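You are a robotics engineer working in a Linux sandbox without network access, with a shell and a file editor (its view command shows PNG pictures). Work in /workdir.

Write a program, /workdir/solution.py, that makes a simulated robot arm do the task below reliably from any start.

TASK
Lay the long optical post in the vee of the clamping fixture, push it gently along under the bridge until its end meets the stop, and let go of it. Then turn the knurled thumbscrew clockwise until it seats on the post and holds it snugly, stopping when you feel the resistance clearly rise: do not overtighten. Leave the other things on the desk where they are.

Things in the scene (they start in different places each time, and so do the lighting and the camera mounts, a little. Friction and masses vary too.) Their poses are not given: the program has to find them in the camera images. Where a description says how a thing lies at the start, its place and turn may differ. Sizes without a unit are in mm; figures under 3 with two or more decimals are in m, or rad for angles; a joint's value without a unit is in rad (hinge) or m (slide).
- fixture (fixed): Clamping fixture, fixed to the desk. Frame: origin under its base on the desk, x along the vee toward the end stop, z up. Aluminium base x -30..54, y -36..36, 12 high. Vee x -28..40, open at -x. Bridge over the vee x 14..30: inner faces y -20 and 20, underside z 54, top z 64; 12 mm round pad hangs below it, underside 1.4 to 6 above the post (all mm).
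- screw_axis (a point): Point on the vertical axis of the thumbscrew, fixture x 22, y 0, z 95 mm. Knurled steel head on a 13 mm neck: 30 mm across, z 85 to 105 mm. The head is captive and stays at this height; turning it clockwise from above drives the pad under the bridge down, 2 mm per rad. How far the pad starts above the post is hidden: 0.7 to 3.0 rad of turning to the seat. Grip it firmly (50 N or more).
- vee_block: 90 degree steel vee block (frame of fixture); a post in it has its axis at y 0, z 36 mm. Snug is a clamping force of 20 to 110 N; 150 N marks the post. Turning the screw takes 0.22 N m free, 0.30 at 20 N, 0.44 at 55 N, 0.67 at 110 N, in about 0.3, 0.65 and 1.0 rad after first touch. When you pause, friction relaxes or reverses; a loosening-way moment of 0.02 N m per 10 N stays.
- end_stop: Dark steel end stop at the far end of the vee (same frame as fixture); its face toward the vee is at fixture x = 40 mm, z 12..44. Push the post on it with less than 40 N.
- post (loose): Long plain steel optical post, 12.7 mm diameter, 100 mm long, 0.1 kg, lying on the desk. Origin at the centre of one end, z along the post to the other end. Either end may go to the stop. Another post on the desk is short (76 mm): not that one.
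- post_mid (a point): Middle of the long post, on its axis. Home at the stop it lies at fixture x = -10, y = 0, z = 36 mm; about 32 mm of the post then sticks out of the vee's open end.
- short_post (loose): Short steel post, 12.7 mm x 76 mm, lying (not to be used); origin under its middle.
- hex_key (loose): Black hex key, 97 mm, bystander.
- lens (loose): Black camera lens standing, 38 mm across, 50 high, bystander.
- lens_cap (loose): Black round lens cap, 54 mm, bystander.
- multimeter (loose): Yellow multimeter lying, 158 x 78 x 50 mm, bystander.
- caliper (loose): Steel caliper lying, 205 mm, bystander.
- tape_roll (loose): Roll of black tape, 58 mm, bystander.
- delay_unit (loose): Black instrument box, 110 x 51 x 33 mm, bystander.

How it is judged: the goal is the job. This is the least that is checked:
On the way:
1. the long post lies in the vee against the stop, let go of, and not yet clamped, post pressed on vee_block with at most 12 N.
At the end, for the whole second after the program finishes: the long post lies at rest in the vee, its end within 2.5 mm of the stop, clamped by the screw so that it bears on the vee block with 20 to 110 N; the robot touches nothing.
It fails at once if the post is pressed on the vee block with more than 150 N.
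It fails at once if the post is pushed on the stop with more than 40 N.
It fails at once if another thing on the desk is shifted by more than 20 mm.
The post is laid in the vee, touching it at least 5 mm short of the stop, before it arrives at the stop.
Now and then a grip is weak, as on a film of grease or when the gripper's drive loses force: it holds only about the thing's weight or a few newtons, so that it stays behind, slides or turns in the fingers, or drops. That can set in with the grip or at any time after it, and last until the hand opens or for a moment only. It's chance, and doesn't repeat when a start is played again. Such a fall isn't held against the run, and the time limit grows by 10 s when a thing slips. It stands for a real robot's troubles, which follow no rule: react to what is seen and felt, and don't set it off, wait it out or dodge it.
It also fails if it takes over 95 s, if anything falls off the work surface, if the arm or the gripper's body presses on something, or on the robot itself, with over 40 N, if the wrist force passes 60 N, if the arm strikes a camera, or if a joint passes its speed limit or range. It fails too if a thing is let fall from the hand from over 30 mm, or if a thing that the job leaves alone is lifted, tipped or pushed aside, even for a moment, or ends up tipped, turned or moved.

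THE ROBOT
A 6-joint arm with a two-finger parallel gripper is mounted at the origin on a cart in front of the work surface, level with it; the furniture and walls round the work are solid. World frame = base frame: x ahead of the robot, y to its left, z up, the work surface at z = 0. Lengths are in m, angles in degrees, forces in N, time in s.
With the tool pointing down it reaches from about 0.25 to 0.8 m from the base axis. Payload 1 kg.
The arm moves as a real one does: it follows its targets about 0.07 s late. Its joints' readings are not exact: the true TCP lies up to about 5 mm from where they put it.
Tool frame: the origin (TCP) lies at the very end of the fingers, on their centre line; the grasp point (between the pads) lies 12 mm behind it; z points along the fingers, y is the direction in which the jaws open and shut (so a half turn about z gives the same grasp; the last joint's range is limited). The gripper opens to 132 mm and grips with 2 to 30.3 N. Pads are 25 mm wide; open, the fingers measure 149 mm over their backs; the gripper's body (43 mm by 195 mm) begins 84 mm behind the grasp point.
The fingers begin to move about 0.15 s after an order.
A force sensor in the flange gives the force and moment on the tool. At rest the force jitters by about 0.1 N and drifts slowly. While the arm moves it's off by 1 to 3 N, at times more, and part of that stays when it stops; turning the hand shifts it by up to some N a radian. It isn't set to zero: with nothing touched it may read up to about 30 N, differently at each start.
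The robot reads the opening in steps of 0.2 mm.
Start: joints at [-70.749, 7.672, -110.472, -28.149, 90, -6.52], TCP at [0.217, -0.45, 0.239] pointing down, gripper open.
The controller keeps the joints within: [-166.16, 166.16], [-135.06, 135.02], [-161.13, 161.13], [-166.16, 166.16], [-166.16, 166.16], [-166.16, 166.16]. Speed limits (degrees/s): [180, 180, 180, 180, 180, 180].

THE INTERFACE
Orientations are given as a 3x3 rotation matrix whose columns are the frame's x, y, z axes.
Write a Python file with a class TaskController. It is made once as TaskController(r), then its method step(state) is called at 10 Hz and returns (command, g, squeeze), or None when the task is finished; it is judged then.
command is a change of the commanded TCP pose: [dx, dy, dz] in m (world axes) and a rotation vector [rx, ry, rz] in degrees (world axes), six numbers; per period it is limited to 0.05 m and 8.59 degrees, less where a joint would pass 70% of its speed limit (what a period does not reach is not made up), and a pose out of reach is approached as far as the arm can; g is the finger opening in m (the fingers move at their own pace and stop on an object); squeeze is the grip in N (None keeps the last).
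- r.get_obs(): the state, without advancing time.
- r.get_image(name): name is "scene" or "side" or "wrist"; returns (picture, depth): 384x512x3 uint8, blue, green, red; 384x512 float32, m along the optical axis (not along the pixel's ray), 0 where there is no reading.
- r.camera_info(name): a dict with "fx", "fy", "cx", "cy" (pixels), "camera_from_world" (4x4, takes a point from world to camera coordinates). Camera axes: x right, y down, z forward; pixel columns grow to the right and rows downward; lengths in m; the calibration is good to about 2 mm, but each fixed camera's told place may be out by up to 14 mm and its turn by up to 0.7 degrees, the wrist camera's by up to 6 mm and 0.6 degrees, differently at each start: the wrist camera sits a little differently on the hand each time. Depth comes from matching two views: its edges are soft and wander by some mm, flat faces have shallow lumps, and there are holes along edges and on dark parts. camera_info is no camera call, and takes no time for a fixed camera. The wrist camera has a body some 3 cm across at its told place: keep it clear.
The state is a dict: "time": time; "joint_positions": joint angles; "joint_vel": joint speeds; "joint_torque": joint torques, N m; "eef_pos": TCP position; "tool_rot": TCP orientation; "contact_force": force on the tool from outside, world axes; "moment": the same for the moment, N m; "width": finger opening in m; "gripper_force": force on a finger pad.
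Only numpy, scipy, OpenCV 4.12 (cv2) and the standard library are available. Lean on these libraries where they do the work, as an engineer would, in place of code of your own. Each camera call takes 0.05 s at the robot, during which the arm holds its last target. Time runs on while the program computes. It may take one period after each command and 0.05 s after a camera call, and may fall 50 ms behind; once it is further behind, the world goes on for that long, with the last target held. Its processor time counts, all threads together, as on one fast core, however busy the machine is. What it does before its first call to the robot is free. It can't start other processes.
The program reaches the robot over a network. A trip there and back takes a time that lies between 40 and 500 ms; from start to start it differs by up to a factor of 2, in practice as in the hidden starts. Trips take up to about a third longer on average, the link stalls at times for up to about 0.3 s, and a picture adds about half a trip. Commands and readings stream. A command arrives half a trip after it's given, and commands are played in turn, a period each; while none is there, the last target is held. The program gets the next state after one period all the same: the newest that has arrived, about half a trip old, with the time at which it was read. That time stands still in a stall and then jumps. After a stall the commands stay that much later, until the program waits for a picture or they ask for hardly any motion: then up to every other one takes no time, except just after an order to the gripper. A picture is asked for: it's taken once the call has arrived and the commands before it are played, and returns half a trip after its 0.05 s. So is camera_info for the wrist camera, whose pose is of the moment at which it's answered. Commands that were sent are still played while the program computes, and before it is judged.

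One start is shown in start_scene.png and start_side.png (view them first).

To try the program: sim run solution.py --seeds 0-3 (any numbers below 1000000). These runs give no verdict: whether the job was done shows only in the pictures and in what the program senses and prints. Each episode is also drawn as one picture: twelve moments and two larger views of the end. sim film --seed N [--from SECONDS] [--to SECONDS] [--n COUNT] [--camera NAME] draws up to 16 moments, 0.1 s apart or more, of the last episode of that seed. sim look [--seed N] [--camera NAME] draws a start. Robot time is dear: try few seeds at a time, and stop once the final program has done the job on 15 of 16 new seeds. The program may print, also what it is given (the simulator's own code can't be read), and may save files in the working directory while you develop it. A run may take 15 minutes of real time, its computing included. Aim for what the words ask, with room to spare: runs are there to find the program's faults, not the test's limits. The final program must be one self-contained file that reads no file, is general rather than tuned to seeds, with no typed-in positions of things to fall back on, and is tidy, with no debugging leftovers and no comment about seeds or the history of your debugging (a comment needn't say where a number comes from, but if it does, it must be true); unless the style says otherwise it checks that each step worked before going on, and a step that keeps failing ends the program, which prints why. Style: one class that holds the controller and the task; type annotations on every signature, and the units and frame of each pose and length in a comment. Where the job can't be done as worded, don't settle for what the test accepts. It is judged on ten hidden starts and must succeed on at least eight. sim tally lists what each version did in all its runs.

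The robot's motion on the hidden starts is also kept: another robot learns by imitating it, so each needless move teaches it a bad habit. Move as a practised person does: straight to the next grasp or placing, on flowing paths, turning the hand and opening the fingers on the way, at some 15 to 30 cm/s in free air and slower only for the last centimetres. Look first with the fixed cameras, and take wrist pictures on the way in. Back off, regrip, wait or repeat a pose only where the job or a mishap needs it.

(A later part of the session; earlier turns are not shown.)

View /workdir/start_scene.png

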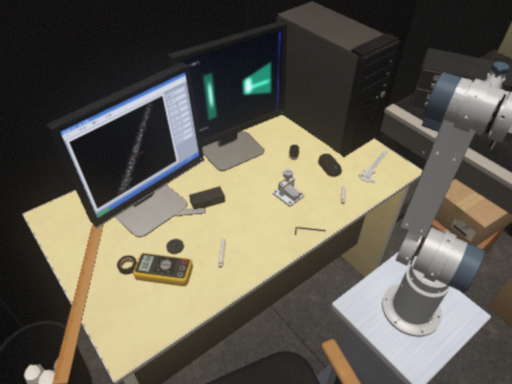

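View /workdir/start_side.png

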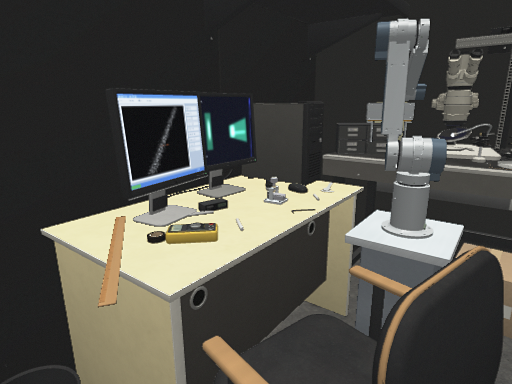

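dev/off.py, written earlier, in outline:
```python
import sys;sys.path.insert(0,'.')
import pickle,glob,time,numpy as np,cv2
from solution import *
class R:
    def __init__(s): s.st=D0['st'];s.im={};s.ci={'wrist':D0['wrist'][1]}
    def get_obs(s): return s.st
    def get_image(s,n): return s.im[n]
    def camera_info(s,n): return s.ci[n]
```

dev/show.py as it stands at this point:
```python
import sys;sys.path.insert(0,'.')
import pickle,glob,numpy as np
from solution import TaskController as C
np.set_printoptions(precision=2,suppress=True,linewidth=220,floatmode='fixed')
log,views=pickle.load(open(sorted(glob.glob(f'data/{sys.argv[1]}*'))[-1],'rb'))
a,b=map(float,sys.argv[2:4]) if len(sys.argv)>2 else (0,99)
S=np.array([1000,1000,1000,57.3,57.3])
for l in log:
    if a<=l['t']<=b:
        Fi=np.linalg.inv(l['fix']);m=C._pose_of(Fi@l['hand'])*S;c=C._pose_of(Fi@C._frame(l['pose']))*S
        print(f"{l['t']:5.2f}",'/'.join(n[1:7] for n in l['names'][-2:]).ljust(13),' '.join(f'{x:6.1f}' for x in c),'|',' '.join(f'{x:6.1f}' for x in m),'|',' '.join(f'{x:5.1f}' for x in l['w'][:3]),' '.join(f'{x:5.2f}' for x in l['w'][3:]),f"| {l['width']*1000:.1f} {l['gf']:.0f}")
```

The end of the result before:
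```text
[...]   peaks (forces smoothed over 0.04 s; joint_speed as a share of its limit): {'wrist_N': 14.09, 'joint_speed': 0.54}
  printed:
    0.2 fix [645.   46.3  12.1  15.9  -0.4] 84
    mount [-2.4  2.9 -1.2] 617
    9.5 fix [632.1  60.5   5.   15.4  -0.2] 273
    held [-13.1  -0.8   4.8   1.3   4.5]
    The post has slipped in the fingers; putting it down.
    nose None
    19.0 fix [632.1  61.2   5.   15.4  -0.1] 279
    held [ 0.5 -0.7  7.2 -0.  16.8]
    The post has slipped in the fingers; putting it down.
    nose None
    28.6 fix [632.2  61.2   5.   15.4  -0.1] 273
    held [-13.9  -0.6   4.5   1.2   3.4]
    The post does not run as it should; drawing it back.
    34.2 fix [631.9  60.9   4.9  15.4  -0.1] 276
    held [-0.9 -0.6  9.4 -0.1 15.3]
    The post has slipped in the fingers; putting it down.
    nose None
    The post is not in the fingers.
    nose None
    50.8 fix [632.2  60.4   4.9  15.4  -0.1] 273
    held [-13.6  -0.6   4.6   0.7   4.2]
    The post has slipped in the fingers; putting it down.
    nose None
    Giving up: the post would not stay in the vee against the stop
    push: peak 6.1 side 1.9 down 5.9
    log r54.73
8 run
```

```bash
cd /workdir; cat > dev/w.py <<'E'
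from off import *
def load(V):
    r=R();c=TaskController(r);c.mount=V['mount'];r.st=V['st'];r.im['wrist']=V['img'];c.fixture=V['fix'].copy()
    return c,c._look('wrist')
if __name__=='__main__':
  o=[]
  for f,i in(('r43.45',2),('r55.12',2),('r54.73',2),('r6.89',1)):
    V=pickle.load(open(glob.glob(f'data/{f}*')[0],'rb'))[1][i];c,v=load(V)
    a=draw(c,v,V['img'][0],[(c.post_parts if k=='post' else c.fixture_parts,F) for k,F,n in V['fits']])
    for u,w in ((v['edges']+.5)*2-.5).round().astype(int): a[w,u]=(255,0,0)
    g=lambda x:cv2.resize(cv2.cvtColor(np.clip(x,0,255).astype('u1'),cv2.COLOR_GRAY2BGR),None,fx=2,fy=2)
    o.append(np.hstack([x[:560,200:700] for x in(a,g(v['desk']*150+50),g(v['metal']*150+50),g(v['height']*(1e4 if i==1 else 2e3)+20))]))
  cv2.imwrite('pics/o1.png',np.vstack(o))
E
python3 dev/w.py
```

View /workdir/pics/o1.png

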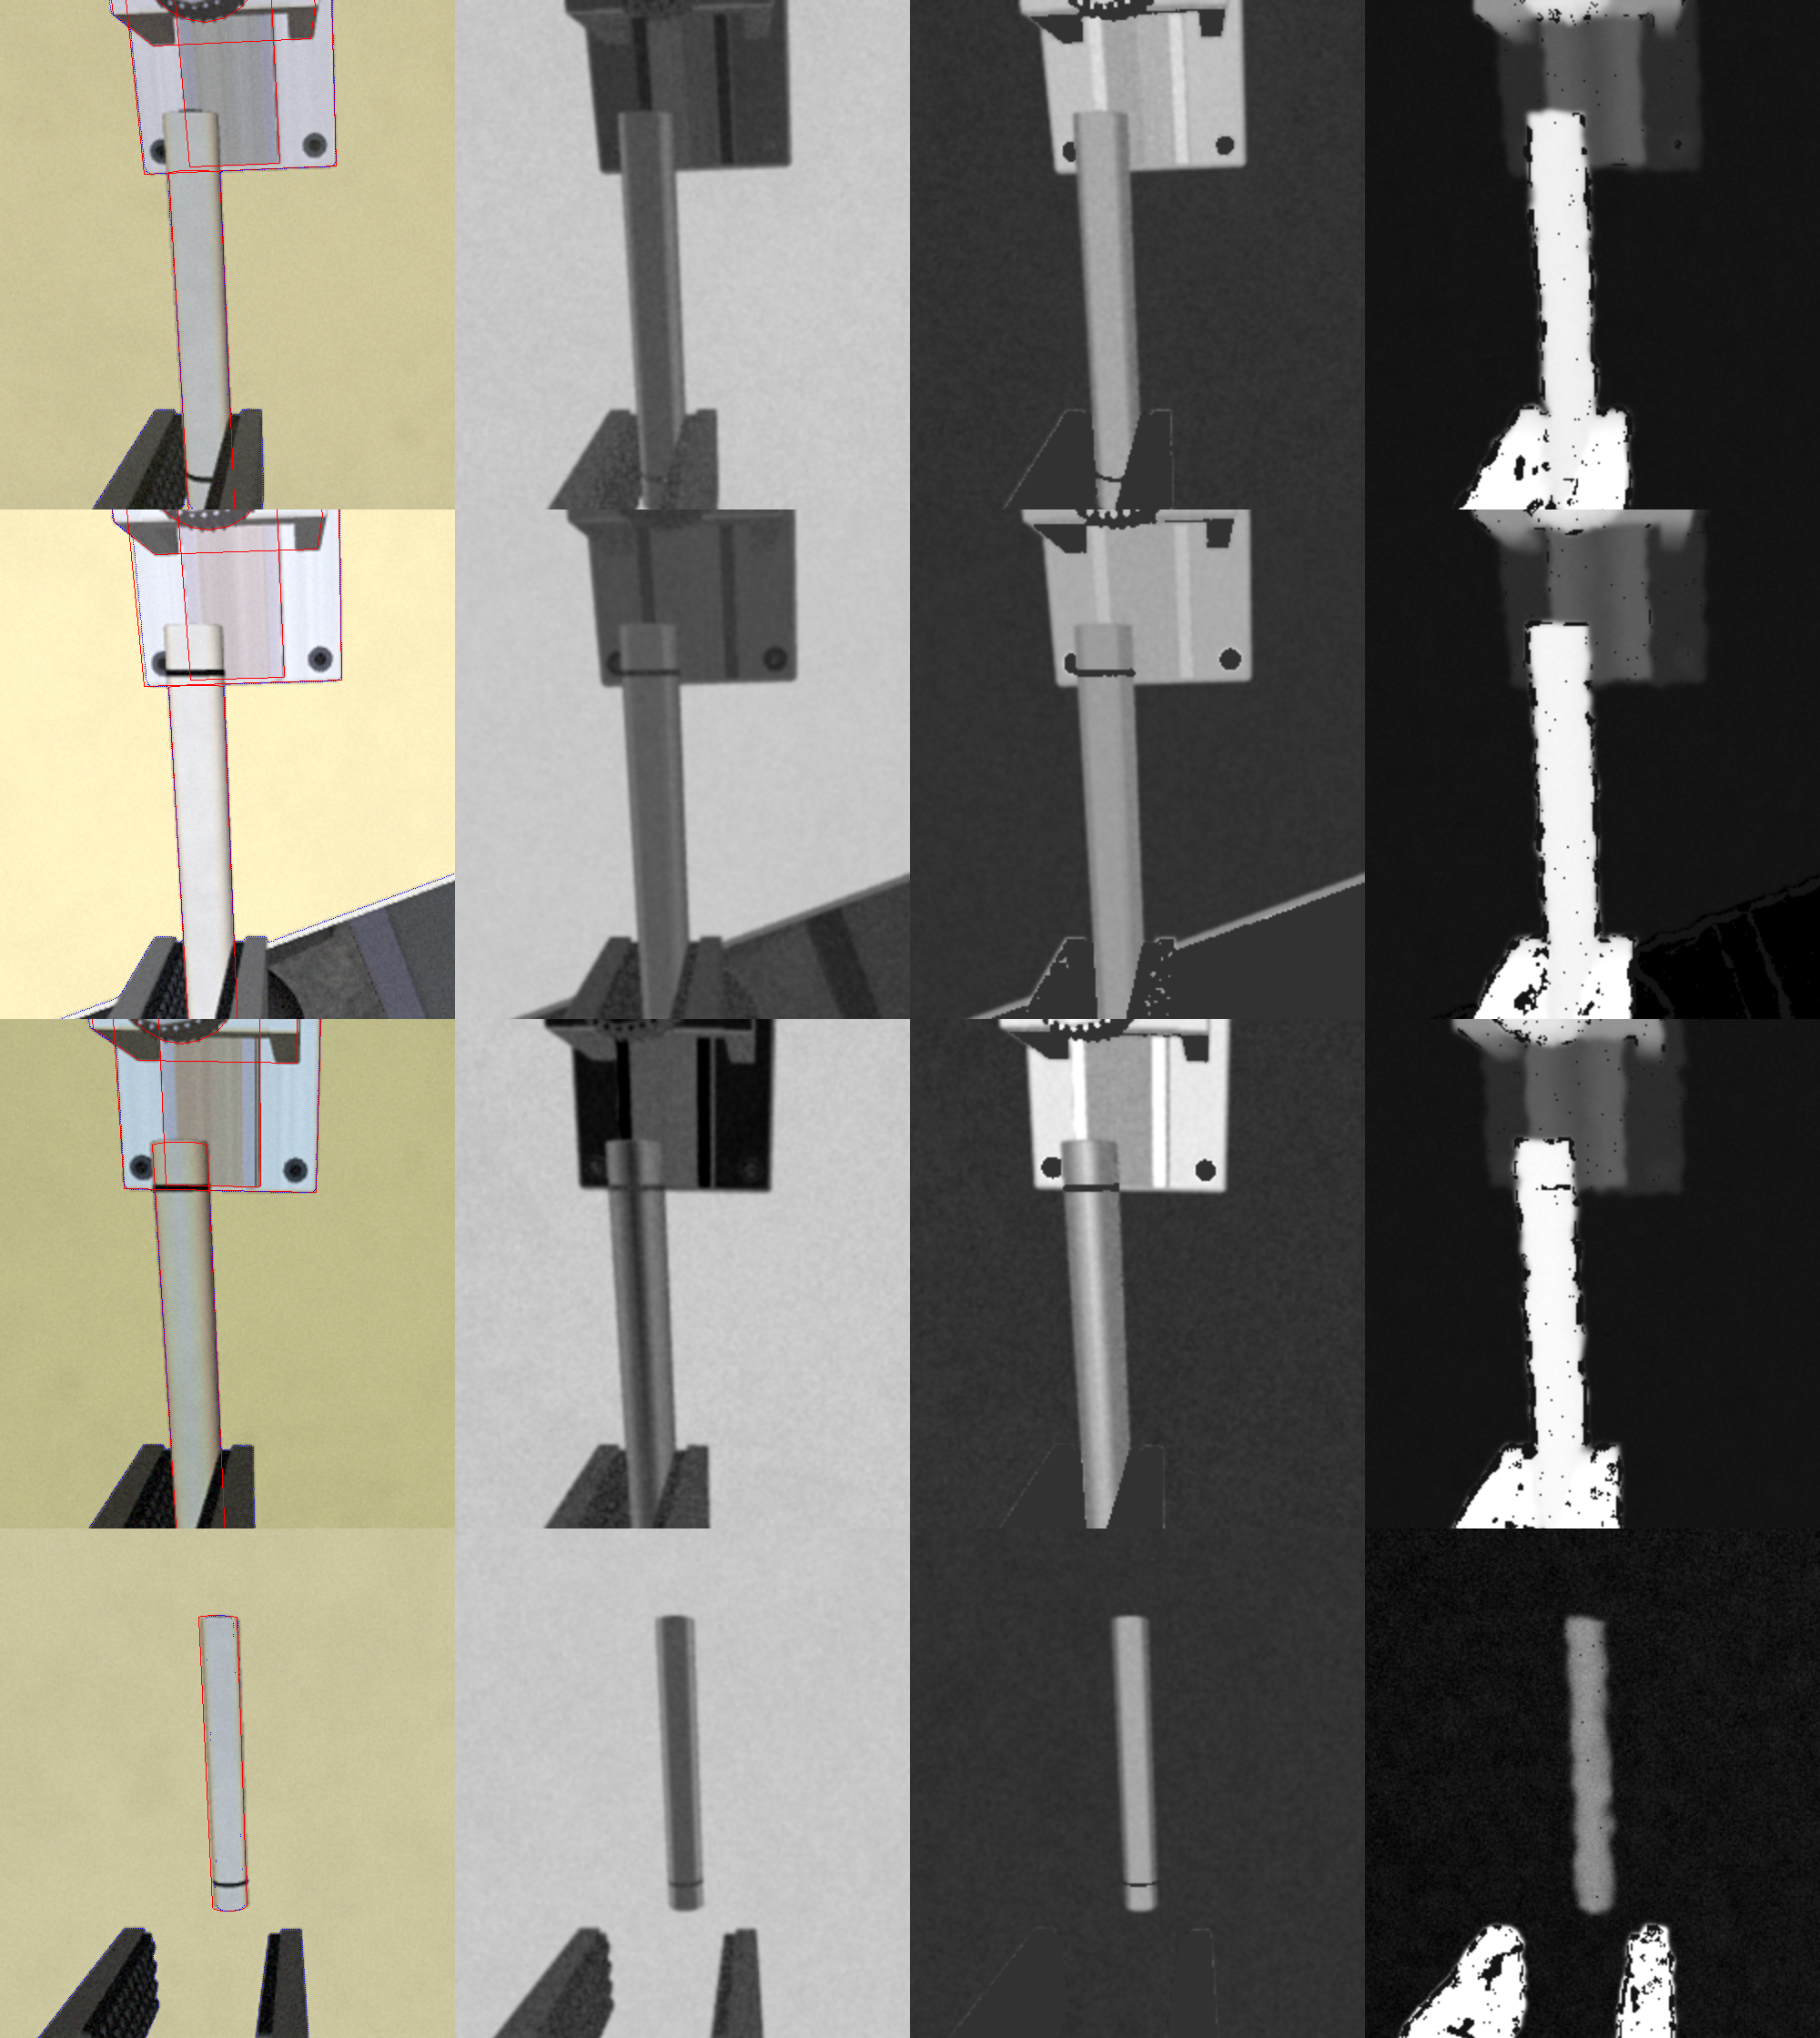

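```bash
cd /workdir; cat > dev/w2.py <<'E'
from w import *
o=[]
for f in('r23.74','r23.14','r31.52'):
    log,Vs=pickle.load(open(glob.glob(f'data/{f}*')[0],'rb'));row=[]
    for V in Vs[-2:]:
        c,v=load(V);g=np.linspace(-.025,.025,300);X,Y=np.meshgrid(g,-g);P=np.stack([X+.022,Y,X*0+.105],-1)
        uv=c._project(v,c._apply(V['fix2'],P)).astype('f');row.append(cv2.convertScaleAbs(cv2.remap(V['img'][0],uv[...,0],uv[...,1],1),alpha=1.5))
    T=[l for l in log if l['names'][-1:]==['_turn_screw']];print(np.degrees(T[0]['pose'][3]+.03-T[-1]['pose'][3]))
    o.append(np.hstack(row))
top=np.hstack(o)
o=[]
for f,i in(('r54.73',4),('r54.73',5),('r54.73',8),('r54.73',9)):
    Vs=pickle.load(open(glob.glob(f'data/{f}*')[0],'rb'))[1];print([(round(V['st']['time'],1),V['cam']) for V in Vs]) if i==4 else 0
Vs=[V for V in Vs if V['cam']=='wrist' and any(k=='fix' for k,_,_ in V['fits'])]
bot=np.hstack([cv2.convertScaleAbs(V['img'][0][:,80:380],alpha=1.5) for V in (Vs+Vs)[:6]])
cv2.imwrite('pics/o1.png',np.vstack([top,bot]))
for f in sorted(glob.glob('data/r*'))[:]:
    log,Vs=pickle.load(open(f,'rb'))
    for V in Vs:
        if V['cam']!='wrist' or not .008<V['st']['width']<.014: continue
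        c,v=load(V);P=c._apply(np.linalg.inv(v['hand']),v['points'][v['valid']])*1000;P=P[(abs(P[:,1])<3)&(P[:,2]>-30)&(P[:,2]<30)]
        print(f[5:11],np.array([np.median(np.r_[P[abs(P[:,0]-x)<1.5,2],-99]) for x in (18,26,34,42,50,58,66,74,80,84,87,90)]).round(1),round(V['st']['width'],4))
E
python3 dev/w2.py
```

View /workdir/pics/o1.png

```text
194.23373355195687
171.99983004738428
118.56185269839185
[(0.2, 'scene'), (5.0, 'wrist'), (9.5, 'wrist'), (13.9, 'wrist'), (14.5, 'wrist'), (19.0, 'wrist'), (23.4, 'wrist'), (24.1, 'wrist'), (28.6, 'wrist'), (34.2, 'wrist'), (38.5, 'wrist'), (42.2, 'wrist'), (45.7, 'wrist'), (46.3, 'wrist'), (50.8, 'wrist'), (55.0, 'wrist')]
r20.02 [  9.    8.8   8.8   8.7   8.6   8.5   8.3   8.5   8.4   8.2   7.2 -99. ] 0.0112
r22.83 [ 10.8  10.5  10.4  10.6  10.4  10.4  10.2  10.1  10.3  10.    5.7 -99. ] 0.0119
r23.14 [ 10.9  10.7  10.7  10.5  10.6  10.3  10.4  10.5  10.3  10.3   6.9 -99. ] 0.0119
r23.29 [ 10.5  10.2  10.3  10.2  10.2  10.1  10.    9.8   9.9   9.9   7.6 -28.9] 0.0119
r23.74 [ 10.6  10.3  10.3  10.3  10.   10.    9.9  10.    9.7   9.9   7.1 -62.5] 0.0119
r24.62 [ 10.8  10.8  10.8  10.8  11.   11.   10.5  10.7  10.8  10.5   2.9 -99. ] 0.0119
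r31.52 [ 10.8  10.5  10.6  10.3  10.4  10.4  10.5  10.5  10.2  10.5   7.  -25.4] 0.0119
r31.52 [ 10.9  10.8  10.7  10.7  10.7  10.9  10.9  10.7  10.6  10.9  10.  -14.5] 0.0119
r39.49 [  9.4   9.5   9.3   9.2   9.3   9.4   9.    9.1   9.2   9.    7.5 -99. ] 0.0119
r39.49 [  9.1   9.5   9.4   9.2   9.4   9.5   9.1   9.4   9.2   9.1   6.3 -99. ] 0.0119
r42.43 [ 10.4  10.5  10.4  10.4  10.3  10.1  10.1  10.2  10.4  10.3   9.3 -19.3] 0.0119
r42.43 [ 10.   10.2  10.   10.1   9.9  10.    9.8   9.8   9.7   9.5   9.  -25.2] 0.0119
r42.43 [ 10.1  10.1  10.2  10.    9.7   9.9   9.9   9.9   9.8   9.6   9.3 -14.8] 0.0119
r42.43 [  9.9  10.   10.3  10.1   9.8   9.9   9.8   9.9   9.9   9.9   8.7 -20.1] 0.0119
r43.45 [ 11.   10.6  10.7  10.7  10.6  10.7  10.5  10.5  10.4  10.2   8.  -22.5] 0.0119
r43.45 [ 10.6  10.4  10.5  10.5  10.4  10.3  10.3  10.2  10.3   9.8   8.9 -64. ] 0.0119
r43.45 [ 10.6  10.6  10.4  10.5  10.4  10.3  10.2  10.   10.2  10.1   9.3 -22.3] 0.0119
r43.45 [ 10.7  10.4  10.4  10.5  10.5  10.2  10.   10.1  10.2   9.9   9.  -56.5] 0.0119
r43.45 [ 10.6  10.8  10.7  10.6  10.6  10.6  10.4  10.2  10.5  10.2   8.5 -22. ] 0.0119
r54.73 [ 11.1  10.9  10.9  10.9  10.9  10.8  10.7  10.7  10.8  10.7   8.3 -99. ] 0.0119
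r54.73 [  6.    4.2   2.6   0.8  -1.   -2.6  -4.6  -6.2  -7.5  -8.4 -18.7 -99. ] 0.0117
r54.73 [ 11.7  11.6  11.8  11.5  11.7  11.4  11.5  11.4  11.4  11.3  10.4 -99. ] 0.0121
r54.73 [  8.2   6.6   5.3   3.9   2.4   0.8  -0.5  -2.   -3.1  -4.2 -28.6 -99. ] 0.0119
r54.73 [ 10.9  10.6  11.1  10.9  10.9  10.6  10.6  10.8  10.7  10.6   7.2 -28.9] 0.0119
r55.12 [ 10.8  10.8  10.8  10.4  10.5  10.3  10.4  10.2  10.3  10.2   8.3 -99. ] 0.0119
r55.12 [  8.6   8.5   8.3   8.1   8.3   8.    7.8   7.8   7.9   7.7   4.9 -27.2] 0.0112
r55.12 [  6.3   6.5   6.3   6.2   6.2   6.    6.1   6.1   6.1   6.1   3.9 -18.9] 0.0093
r55.12 [ 10.5  10.3  10.4  10.1  10.2  10.3  10.2  10.   10.3  10.2   9.2 -16.7] 0.0119
r55.12 [ 11.5  11.7  11.5  11.4  11.4  11.2  11.4  11.2  11.3  11.3   7.1 -26.7] 0.0119
```

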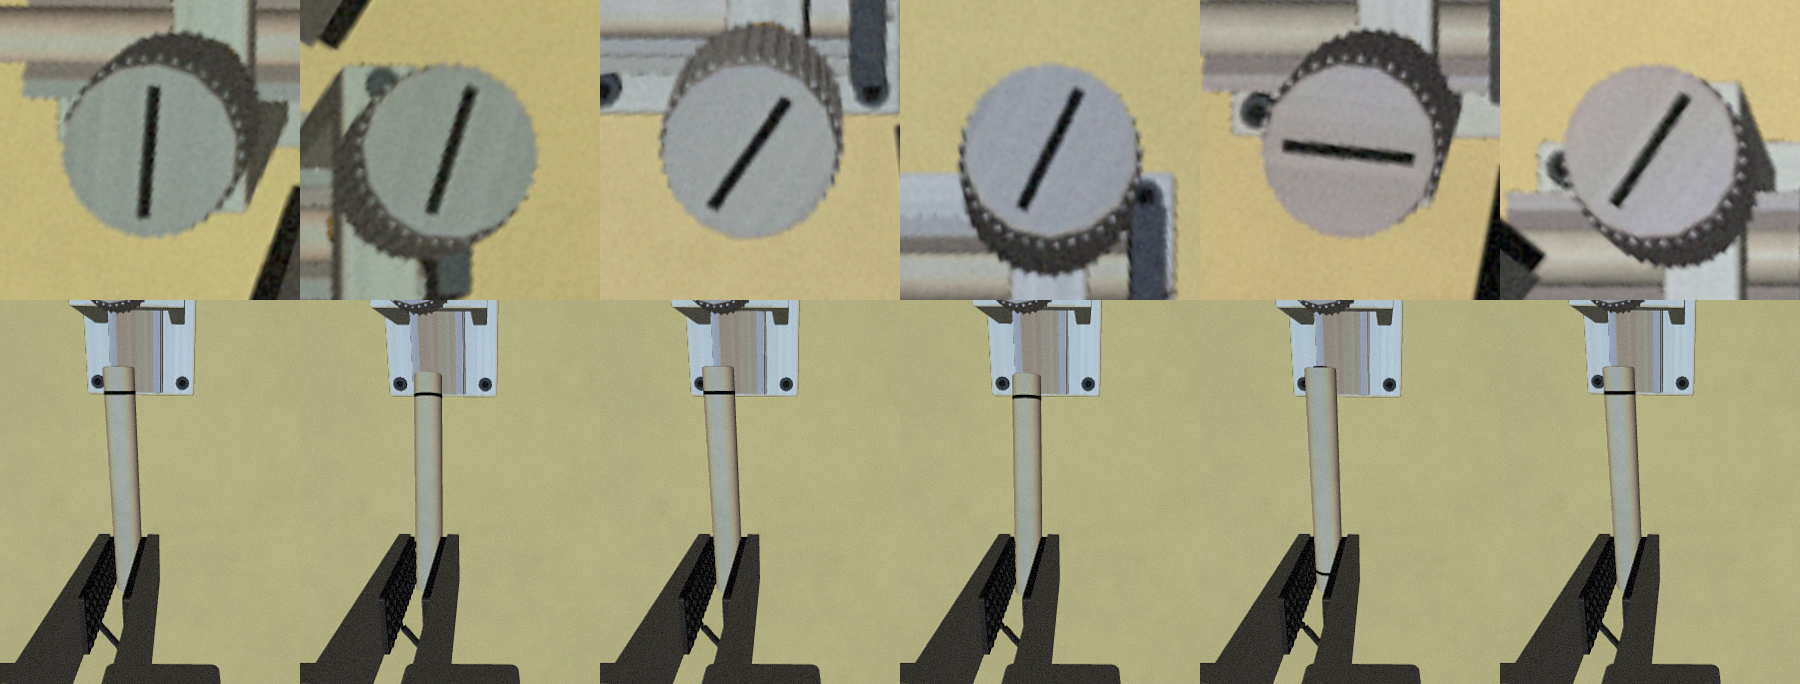

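```bash
cd /workdir; python3 dev/show.py r54.73 15.2 18.6 | cut -c1-19,54-; echo; python3 dev/show.py r54.73 30 33.6 | cut -c1-19,54- | awk 'NR%2'; echo;  python3 dev/show.py r54.73 39.5 43 | cut -c1-19,54-| awk 'NR%2'; echo; python3 dev/show.py r55.12 22 28 | awk 'NR%2'; echo; python3 dev/show.py r42.43 22.6 26 | cut -c1-19,54- | awk 'NR%2'
```

```text
15.24 grip_p/glide 6 |  -38.9  326.8   39.4  -97.9    0.4 |  -0.1  -0.4   0.1 -0.00  0.01  0.01 | 30.0 0
15.35 grip_p/glide 6 |  -38.7  326.8   30.6  -97.9    0.5 |  -1.0  -0.0   0.1  0.00  0.01  0.01 | 30.0 0
15.44 grip_p/glide 6 |  -38.7  326.8   24.0  -97.9    0.5 |  -0.3  -0.3   0.5  0.01  0.01  0.00 | 30.0 0
15.54 grip_p/glide 6 |  -38.9  326.7   17.7  -97.9    0.5 |  -0.3  -0.1   0.5  0.00  0.00  0.01 | 30.0 0
15.65 grip_p/glide 6 |  -39.2  326.6   11.9  -97.9    0.5 |  -0.2   0.3   0.2  0.00 -0.00  0.01 | 30.0 0
15.74 grip_p/glide 6 |  -39.5  326.5    8.0  -97.9    0.5 |  -0.0   0.2   0.1  0.00  0.01  0.01 | 30.0 0
15.85 grip_p/close_6 |  -39.8  326.4    4.6  -97.9    0.5 |   0.0   0.0   0.0  0.00  0.00  0.00 | 30.0 0
15.95 grip_p/close_6 |  -39.9  326.4    2.7  -97.9    0.4 |   0.0   0.0   0.0  0.00  0.00  0.00 | 30.0 0
16.04 grip_p/close_6 |  -40.0  326.3    1.9  -97.9    0.4 |   0.0   0.0   0.0  0.00  0.00  0.00 | 30.0 0
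16.13 grip_p/close_6 |  -39.8  326.4    1.9  -97.9    0.4 |   0.0   0.0   0.0  0.00  0.00  0.00 | 29.8 0
16.24 grip_p/close_6 |  -39.2  326.6    2.4  -97.9    0.5 |   2.3   0.0   2.3 -0.18 -0.25 -0.18 | 12.1 31
16.34 travel/glide 6 |  -39.1  326.6    2.5  -97.9    0.5 |   0.0   0.0   0.0  0.00  0.00  0.00 | 11.9 30
16.45 travel/glide 6 |  -39.0  326.7    2.6  -97.9    0.5 |  -0.1  -0.1  -0.1  0.00  0.01  0.00 | 11.9 30
16.55 travel/glide 6 |  -38.9  326.7    2.6  -97.9    0.5 |  -0.4  -0.1  -0.2  0.02  0.02  0.01 | 11.9 30
16.64 travel/glide 6 |  -39.9  326.4    4.5  -97.9    0.4 |  -0.4  -0.1  -2.2 -0.01  0.02  0.00 | 11.9 30
16.75 travel/glide 6 |  -38.8  326.7   17.9  -97.9    0.4 |  -0.4  -0.0  -0.2 -0.00 -0.03  0.01 | 12.4 9
16.84 travel/glide 6 |  -37.8  326.5   35.0  -97.7    0.5 |  -0.3   0.2  -1.6  0.01  0.03  0.01 | 11.7 30
16.95 travel/glide 6 |  -37.6  324.5   59.8  -96.9    0.5 |  -1.5   0.6  -0.9 -0.01  0.05  0.00 | 11.7 30
17.03 travel/glide 6 |  -37.7  319.9   81.8  -95.2    0.6 |  -1.1   0.1  -0.0  0.01  0.09  0.01 | 11.7 30
17.14 travel/glide 6 |  -39.8  305.9  107.6  -90.7    0.6 |  -1.7   1.2   0.2  0.01  0.09 -0.00 | 11.7 30
17.24 travel/glide 5 |  -43.7  285.3  123.8  -84.6    0.6 |  -0.3   0.8   1.5  0.01  0.05 -0.01 | 11.7 30
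17.35 travel/glide 5 |  -49.0  259.5  133.8  -77.2    0.5 |  -0.5   2.5  -0.4 -0.00  0.02 -0.02 | 11.7 30
17.45 travel/glide 5 |  -53.9  235.6  139.1  -70.2    0.5 |   1.0   1.4   0.1  0.01  0.02 -0.02 | 11.7 30
17.55 travel/glide 4 |  -59.1  211.8  142.4  -63.1    0.4 |   1.3   1.2  -0.1  0.02  0.03 -0.03 | 11.7 30
17.60 travel/glide 4 |  -61.8  199.9  143.5  -59.6    0.4 |   1.4   0.9  -0.5  0.01  0.02 -0.03 | 11.7 30
17.75 travel/glide 4 |  -69.0  164.4  146.0  -49.0    0.3 |   1.8   2.5  -1.1  0.01  0.03 -0.04 | 11.7 30
17.84 travel/glide 3 |  -73.1  143.5  146.7  -42.9    0.3 |   3.1   3.1  -1.2  0.01  0.03 -0.06 | 11.7 30
17.95 travel/glide 3 |  -77.9  119.2  146.9  -35.4    0.2 |   3.9   1.4  -0.1  0.03  0.03 -0.06 | 11.7 30
18.04 travel/glide 2 |  -82.2   97.5  146.5  -28.9    0.1 |   4.5   2.4  -0.4  0.01  0.02 -0.06 | 11.7 30
18.13 travel/glide 2 |  -86.5   75.8  145.4  -22.5    0.1 |   4.2   1.9  -0.6  0.00  0.03 -0.07 | 11.7 30
18.25 travel/glide 2 |  -91.7   49.0  142.8  -14.6   -0.0 |   5.0   0.8  -0.6 -0.02  0.04 -0.06 | 11.7 30
18.34 travel/glide 2 |  -95.0   30.3  141.4   -9.2   -0.3 |   4.5   1.0   0.1 -0.02  0.04 -0.08 | 11.7 30
18.45 travel/glide 2 |  -97.8   12.2  136.5   -4.1   -0.6 |   6.0  -0.2   0.7 -0.04  0.05 -0.06 | 11.7 30
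18.55 travel/glide 2 |  -99.8    2.1  126.5   -1.4   -0.6 |   6.3  -0.4   0.3 -0.05  0.05 -0.07 | 11.7 30

30.02 bring_/lay_in7 |  -80.5    0.4   35.0   -1.2   -2.8 |  -0.3  -0.1   0.1 -0.00  0.04  0.01 | 12.1 30
30.23 bring_/lay_in7 |  -80.4    0.4   34.1   -1.2   -2.9 |   0.0  -0.1   0.3  0.01  0.03  0.00 | 12.1 30
30.41 bring_/lay_in7 |  -80.5    0.4   33.1   -1.2   -2.8 |   0.4  -0.1   0.1  0.00  0.04 -0.00 | 12.1 30
30.63 bring_/lay_in7 |  -80.5    0.4   31.9   -1.2   -2.8 |   0.2  -0.0  -0.1 -0.01  0.04 -0.00 | 12.1 30
30.82 bring_/lay_in7 |  -80.6    0.5   30.9   -1.2   -2.8 |  -0.1   0.1  -0.5 -0.01  0.03 -0.01 | 12.1 30
31.03 bring_/lay_in7 |  -80.6    0.5   29.8   -1.2   -2.8 |  -0.1   0.2  -0.0 -0.01  0.03 -0.00 | 12.1 30
31.23 bring_/lay_in7 |  -80.3    0.4   29.1   -1.2   -2.9 |  -0.0   0.5   0.3  0.04  0.02  0.01 | 12.1 30
31.43 bring_/lay_in7 |  -80.1    0.5   28.3   -1.1   -2.9 |  -0.2   1.0   1.7  0.25 -0.02  0.07 | 12.1 30
31.62 bring_/push_h7 |  -80.0    0.8   27.4   -1.1   -2.9 |   0.2   1.9   3.1  0.37 -0.10  0.10 | 12.1 30
31.82 bring_/push_h7 |  -78.0    0.8   28.2   -1.1   -2.9 |  -0.1   1.1   1.1  0.23  0.05  0.06 | 12.1 30
32.02 bring_/push_h7 |  -74.5    0.9   28.3   -1.2   -2.9 |  -0.5   1.6   1.1  0.30  0.06  0.07 | 12.1 30
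32.23 bring_/push_h7 |  -71.0    0.9   28.2   -1.2   -2.9 |  -1.0   1.5   2.5  0.27  0.09  0.06 | 12.1 30
32.42 bring_/glide 7 |  -69.7    1.0   27.1   -1.2   -2.6 |   0.0   0.0   0.0  0.00  0.00  0.00 | 11.9 30
32.63 bring_/glide 7 |  -69.8    1.2   27.1   -1.2   -2.8 |  11.1  -2.1  -3.6 -0.42 -1.99 -0.15 | 11.9 30
32.83 glide/yield_ 7 |  -81.6    2.0   27.5   -1.0   -2.8 |  13.6  -5.5  -7.0 -0.91 -2.13 -0.29 | 11.9 30
33.02 travel/glide 7 |  -74.2    0.5   29.1   -1.2   -2.9 |   0.0   0.0   0.0  0.00  0.00  0.00 | 11.9 30
33.23 travel/glide 7 |  -73.3    1.1   28.4   -1.2   -2.7 |  -1.0   1.2   0.2  0.19 -0.02  0.05 | 11.9 30
33.43 travel/glide 1 |  -74.1    1.7   44.4   -1.2   -2.4 |  -1.1   0.4  -1.6 -0.04  0.10 -0.02 | 11.9 30

39.59 travel/glide 1 |  -36.9  320.9  145.3  -53.7   -0.2 |   2.9   1.5   0.4  0.00  0.01 -0.05 | 30.0 0
39.78 travel/glide 1 |  -37.9  314.6  147.7  -40.2   -0.3 |   3.0   2.1  -0.2  0.00  0.01 -0.06 | 30.0 0
39.98 travel/glide 1 |  -38.9  308.8  148.8  -29.3   -0.3 |   4.8   1.6   0.0 -0.01 -0.01 -0.07 | 30.0 0
40.18 travel/glide 1 |  -40.2  304.5  148.0  -20.3   -0.2 |   5.6   1.0   0.0  0.00 -0.00 -0.08 | 30.0 0
40.37 travel/glide 1 |  -41.1  298.2  148.5   -7.6   -0.2 |   6.1   1.1  -0.7  0.00  0.00 -0.07 | 30.0 0
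40.58 travel/glide 0 |  -42.1  291.0  148.1    7.5   -0.2 |   7.0  -0.2  -0.6  0.01  0.00 -0.07 | 30.0 0
40.79 travel/glide 0 |  -43.0  284.2  147.0   22.1   -0.2 |   8.0  -1.6  -0.5  0.01  0.01 -0.06 | 30.0 0
40.99 travel/glide 0 |  -44.0  277.7  145.0   36.1   -0.2 |   8.4  -1.8   0.6  0.01  0.00 -0.05 | 30.0 0
41.18 travel/glide 1 |  -44.8  271.5  141.9   49.5   -0.2 |   7.6  -2.3  -0.3  0.01 -0.00 -0.04 | 30.0 0
41.39 travel/glide 1 |  -45.0  264.8  138.6   64.0   -0.4 |   8.1  -3.7   0.3  0.01  0.00 -0.02 | 30.0 0
41.59 travel/glide 1 |  -45.1  259.3  126.8   76.1   -0.4 |   7.2  -5.4   1.0  0.00  0.00 -0.00 | 30.0 0
41.77 approa/look_f1 |  -45.8  256.5  102.5   81.6   -0.3 |   7.6  -5.0   0.1  0.02 -0.00  0.01 | 30.0 0
42.29 grip_p/glide 2 |  -47.6  253.6   76.3   82.1   -0.2 |  -0.3  -0.8  -0.1 -0.01  0.00  0.00 | 30.0 0
42.48 grip_p/glide 2 |  -48.0  255.6   72.1   81.8   -0.2 |  -1.3  -1.4  -0.0  0.01  0.03  0.01 | 30.0 0
42.69 grip_p/glide 2 |  -45.2  264.4   52.3   82.0   -0.3 |   0.2  -1.1   0.3 -0.00 -0.01  0.01 | 30.0 0
42.77 grip_p/glide 2 |  -45.1  265.0   44.6   82.0   -0.3 |   0.2  -0.4   0.2 -0.00  0.00 -0.00 | 30.0 0

22.01 find_l/glide    24.7  142.4   64.8  -83.7   -0.5 |   24.8  142.6   36.0  -83.7   -0.3 |  -0.9   0.5   0.1  0.07  0.01 -0.01 | 30.0 0
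22.21 find_l/look_f   24.7  142.4   66.9  -83.7   -0.5 |   23.5  141.6   56.7  -83.7   -0.6 |  -0.8   0.2   0.2  0.05  0.00 -0.01 | 30.0 0
22.64 travel/glide    24.7  142.5   81.4  -83.6   -0.5 |   24.5  142.2   66.6  -83.7   -0.7 |  -0.1   0.0  -0.7  0.01 -0.00  0.00 | 30.0 0
22.84 travel/glide    24.9  140.0  115.1  -77.7   -0.5 |   24.3  142.2   78.8  -83.6   -0.8 |  -0.8   0.5  -0.6 -0.01  0.01 -0.01 | 30.0 0
23.04 travel/glide    25.7  133.6  130.2  -63.8   -0.5 |   23.8  142.1  110.7  -78.5   -0.7 |  -0.3   0.9   0.7  0.01  0.01 -0.03 | 30.0 0
23.24 travel/glide    26.5  127.1  136.7  -49.9   -0.5 |   24.6  138.6  132.0  -65.2   -0.6 |  -1.1   1.7   0.0  0.03  0.05 -0.07 | 30.0 0
23.44 travel/glide    27.3  120.6  140.4  -35.9   -0.4 |   26.6  133.0  140.1  -51.3   -0.6 |  -2.5   2.7  -0.4  0.08  0.07 -0.13 | 30.0 0
23.64 travel/glide    28.1  114.0  142.6  -21.9   -0.4 |   27.3  126.3  143.8  -37.3   -0.7 |  -2.6   5.3   1.0  0.15  0.08 -0.18 | 30.0 0
23.84 travel/glide    28.9  107.5  143.8   -7.9   -0.3 |   28.1  119.6  146.1  -23.3   -0.7 |  -3.7   6.7   0.3  0.18  0.09 -0.21 | 30.0 0
24.05 travel/glide    29.8  100.9  144.3    6.0   -0.1 |   28.7  112.3  147.1   -8.8   -0.6 |  -1.8   8.0   0.2  0.21  0.09 -0.23 | 30.0 0
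24.24 travel/glide    30.6   94.3  144.2   20.0   -0.0 |   29.4  105.8  147.5    4.6   -0.5 |  -1.5   8.8   0.3  0.25  0.06 -0.23 | 30.0 0
24.43 travel/glide    31.4   87.7  143.3   34.0    0.1 |   30.3   99.4  147.4   18.0   -0.4 |  -1.0  10.4  -0.0  0.30  0.03 -0.24 | 30.0 0
24.64 travel/glide    32.2   81.1  141.5   47.9    0.2 |   31.3   92.4  146.6   32.5   -0.3 |   0.7  11.9   1.0  0.31 -0.01 -0.22 | 30.0 0
24.84 travel/glide    33.1   74.5  138.3   61.9    0.3 |   32.2   85.8  144.9   46.5   -0.1 |   2.5  12.1   0.2  0.34 -0.06 -0.18 | 30.0 0
25.04 travel/glide    33.9   67.9  132.6   75.9    0.4 |   33.2   79.2  142.0   60.5    0.0 |   3.4  12.1   0.8  0.34 -0.09 -0.16 | 30.0 0
25.24 travel/glide    34.7   61.9  121.3   88.5    0.5 |   34.4   72.8  138.4   74.4    0.0 |   5.2  11.9   0.4  0.34 -0.14 -0.11 | 30.0 0
25.44 travel/glide    35.2   58.4   95.9   95.5    0.5 |   36.0   67.2  130.5   87.3    0.0 |   6.8  11.3   1.2  0.33 -0.18 -0.06 | 30.0 0
25.64 travel/glide    35.2   58.0   78.4   95.9    0.5 |   37.0   63.3  107.4   95.0    0.1 |   6.9  10.8   0.1  0.29 -0.20 -0.02 | 30.0 0
25.84 approa/look_f   35.3   58.0   75.2   95.9    0.5 |   36.3   61.8   85.1   96.1    0.2 |   7.4   9.8   0.9  0.29 -0.20 -0.02 | 30.0 0
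26.23 grip_p/glide    34.6   67.6   70.4   95.8    0.4 |   36.0   58.8   76.7   95.9    0.3 |   0.1  -0.3  -0.0 -0.00 -0.01  0.00 | 30.0 0
26.44 grip_p/glide    34.5   70.0   48.7   95.8    0.4 |   35.2   63.7   69.9   95.6    0.4 |  -0.0  -0.0  -0.2  0.00 -0.01 -0.01 | 30.0 0
26.63 grip_p/glide    34.5   70.1   31.0   95.8    0.4 |   34.9   69.1   49.6   95.7    0.3 |   0.3  -0.2   0.0 -0.01  0.01  0.01 | 30.0 0
26.83 grip_p/glide    34.6   70.0   17.6   95.8    0.4 |   35.2   70.1   32.9   95.8    0.3 |  -0.3   0.3   0.5 -0.00  0.01 -0.01 | 30.0 0
27.03 grip_p/glide    34.6   70.0    8.5   95.8    0.4 |   34.8   70.1   19.0   95.8    0.3 |  -0.6  -0.1   0.1 -0.02  0.03 -0.02 | 30.0 0
27.23 grip_p/glide    34.6   69.9    3.6   95.8    0.4 |   34.2   69.7    9.1   95.8    0.3 |  -0.3  -0.2   0.2 -0.02  0.00 -0.00 | 30.0 0
27.43 grip_p/close_   34.6   69.9    2.8   95.8    0.4 |   34.5   69.9    4.0   95.8    0.3 |   0.0   0.0   0.0  0.00  0.00  0.00 | 30.0 0
27.63 grip_p/close_   34.6   69.9    2.8   95.8    0.4 |   34.8   70.1    2.9   95.8    0.3 |   0.0   0.0   0.0  0.00  0.00  0.00 | 30.0 0
27.83 grip_p/close_   34.6   69.9    2.8   95.8    0.4 |   34.9   70.1    3.0   95.8    0.3 |  -0.4   0.5   0.4  0.03  0.02  0.00 | 11.9 30

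22.63 grip_p/glide 1 |  -58.3  301.1   50.2   27.0    0.1 |   0.4  -0.3  -0.0  0.02  0.01  0.00 | 30.0 0
22.84 grip_p/glide 1 |  -57.2  300.9   31.5   27.0    0.0 |   0.1   0.0   0.7  0.01  0.01 -0.00 | 30.0 0
23.03 grip_p/glide 1 |  -56.8  300.1   18.3   26.9    0.0 |  -0.5  -0.5  -0.3  0.01  0.00  0.00 | 30.0 0
23.23 grip_p/glide 1 |  -57.1  299.5    8.3   26.9    0.1 |  -0.2   0.1  -0.1  0.01  0.01 -0.00 | 30.0 0
23.43 grip_p/close_1 |  -56.7  299.7    3.4   26.9    0.0 |   0.0   0.0   0.0  0.00  0.00  0.00 | 30.0 0
23.63 grip_p/close_1 |  -56.5  299.8    2.4   26.9    0.0 |   0.0   0.0   0.0  0.00  0.00  0.00 | 30.0 0
23.83 grip_p/close_1 |  -56.4  299.9    2.5   26.9   -0.0 |  -0.2  -0.2   0.3 -0.03  0.03 -0.00 | 11.9 30
24.03 travel/glide 1 |  -56.3  300.0    2.6   26.9   -0.0 |   0.3   0.3  -1.8  0.04 -0.08  0.00 | 12.4 6
24.23 travel/glide 1 |  -57.0  299.5    3.7   26.9    0.2 |   0.7   0.1  -2.3  0.08 -0.10  0.01 | 12.1 6
24.44 find_l/open_f1 |  -55.6  300.3   33.1   26.9   -0.0 |   0.4  -0.1  -2.1  0.03 -0.13  0.00 | 0.5 0
24.64 find_l/open_f1 |  -53.8  300.2   61.8   26.8   -0.6 |   1.2   0.2  -1.6  0.01 -0.16 -0.00 | 0.7 0
24.83 find_l/glide 1 |  -55.9  298.8   59.4   26.7   -0.2 |   0.0   0.0  -0.0  0.00  0.00  0.00 | 28.1 0
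25.04 find_l/glide 1 |  -56.7  298.4   57.9   26.7   -0.0 |   0.1  -0.2   0.5  0.00 -0.01 -0.00 | 30.0 0
25.23 travel/glide 1 |  -57.1  298.1   66.1   26.7   -0.1 |   0.0   0.0   0.0  0.00  0.00  0.00 | 30.0 0
25.65 travel/glide 1 |  -57.6  297.8   68.5   26.7   -0.1 |   0.1  -0.6  -0.9 -0.01 -0.01  0.01 | 30.0 0
25.86 approa/look_f1 |  -65.9  292.6   75.6   26.5   -0.1 |  -0.1   0.1  -0.2 -0.01  0.01  0.00 | 30.0 0
```

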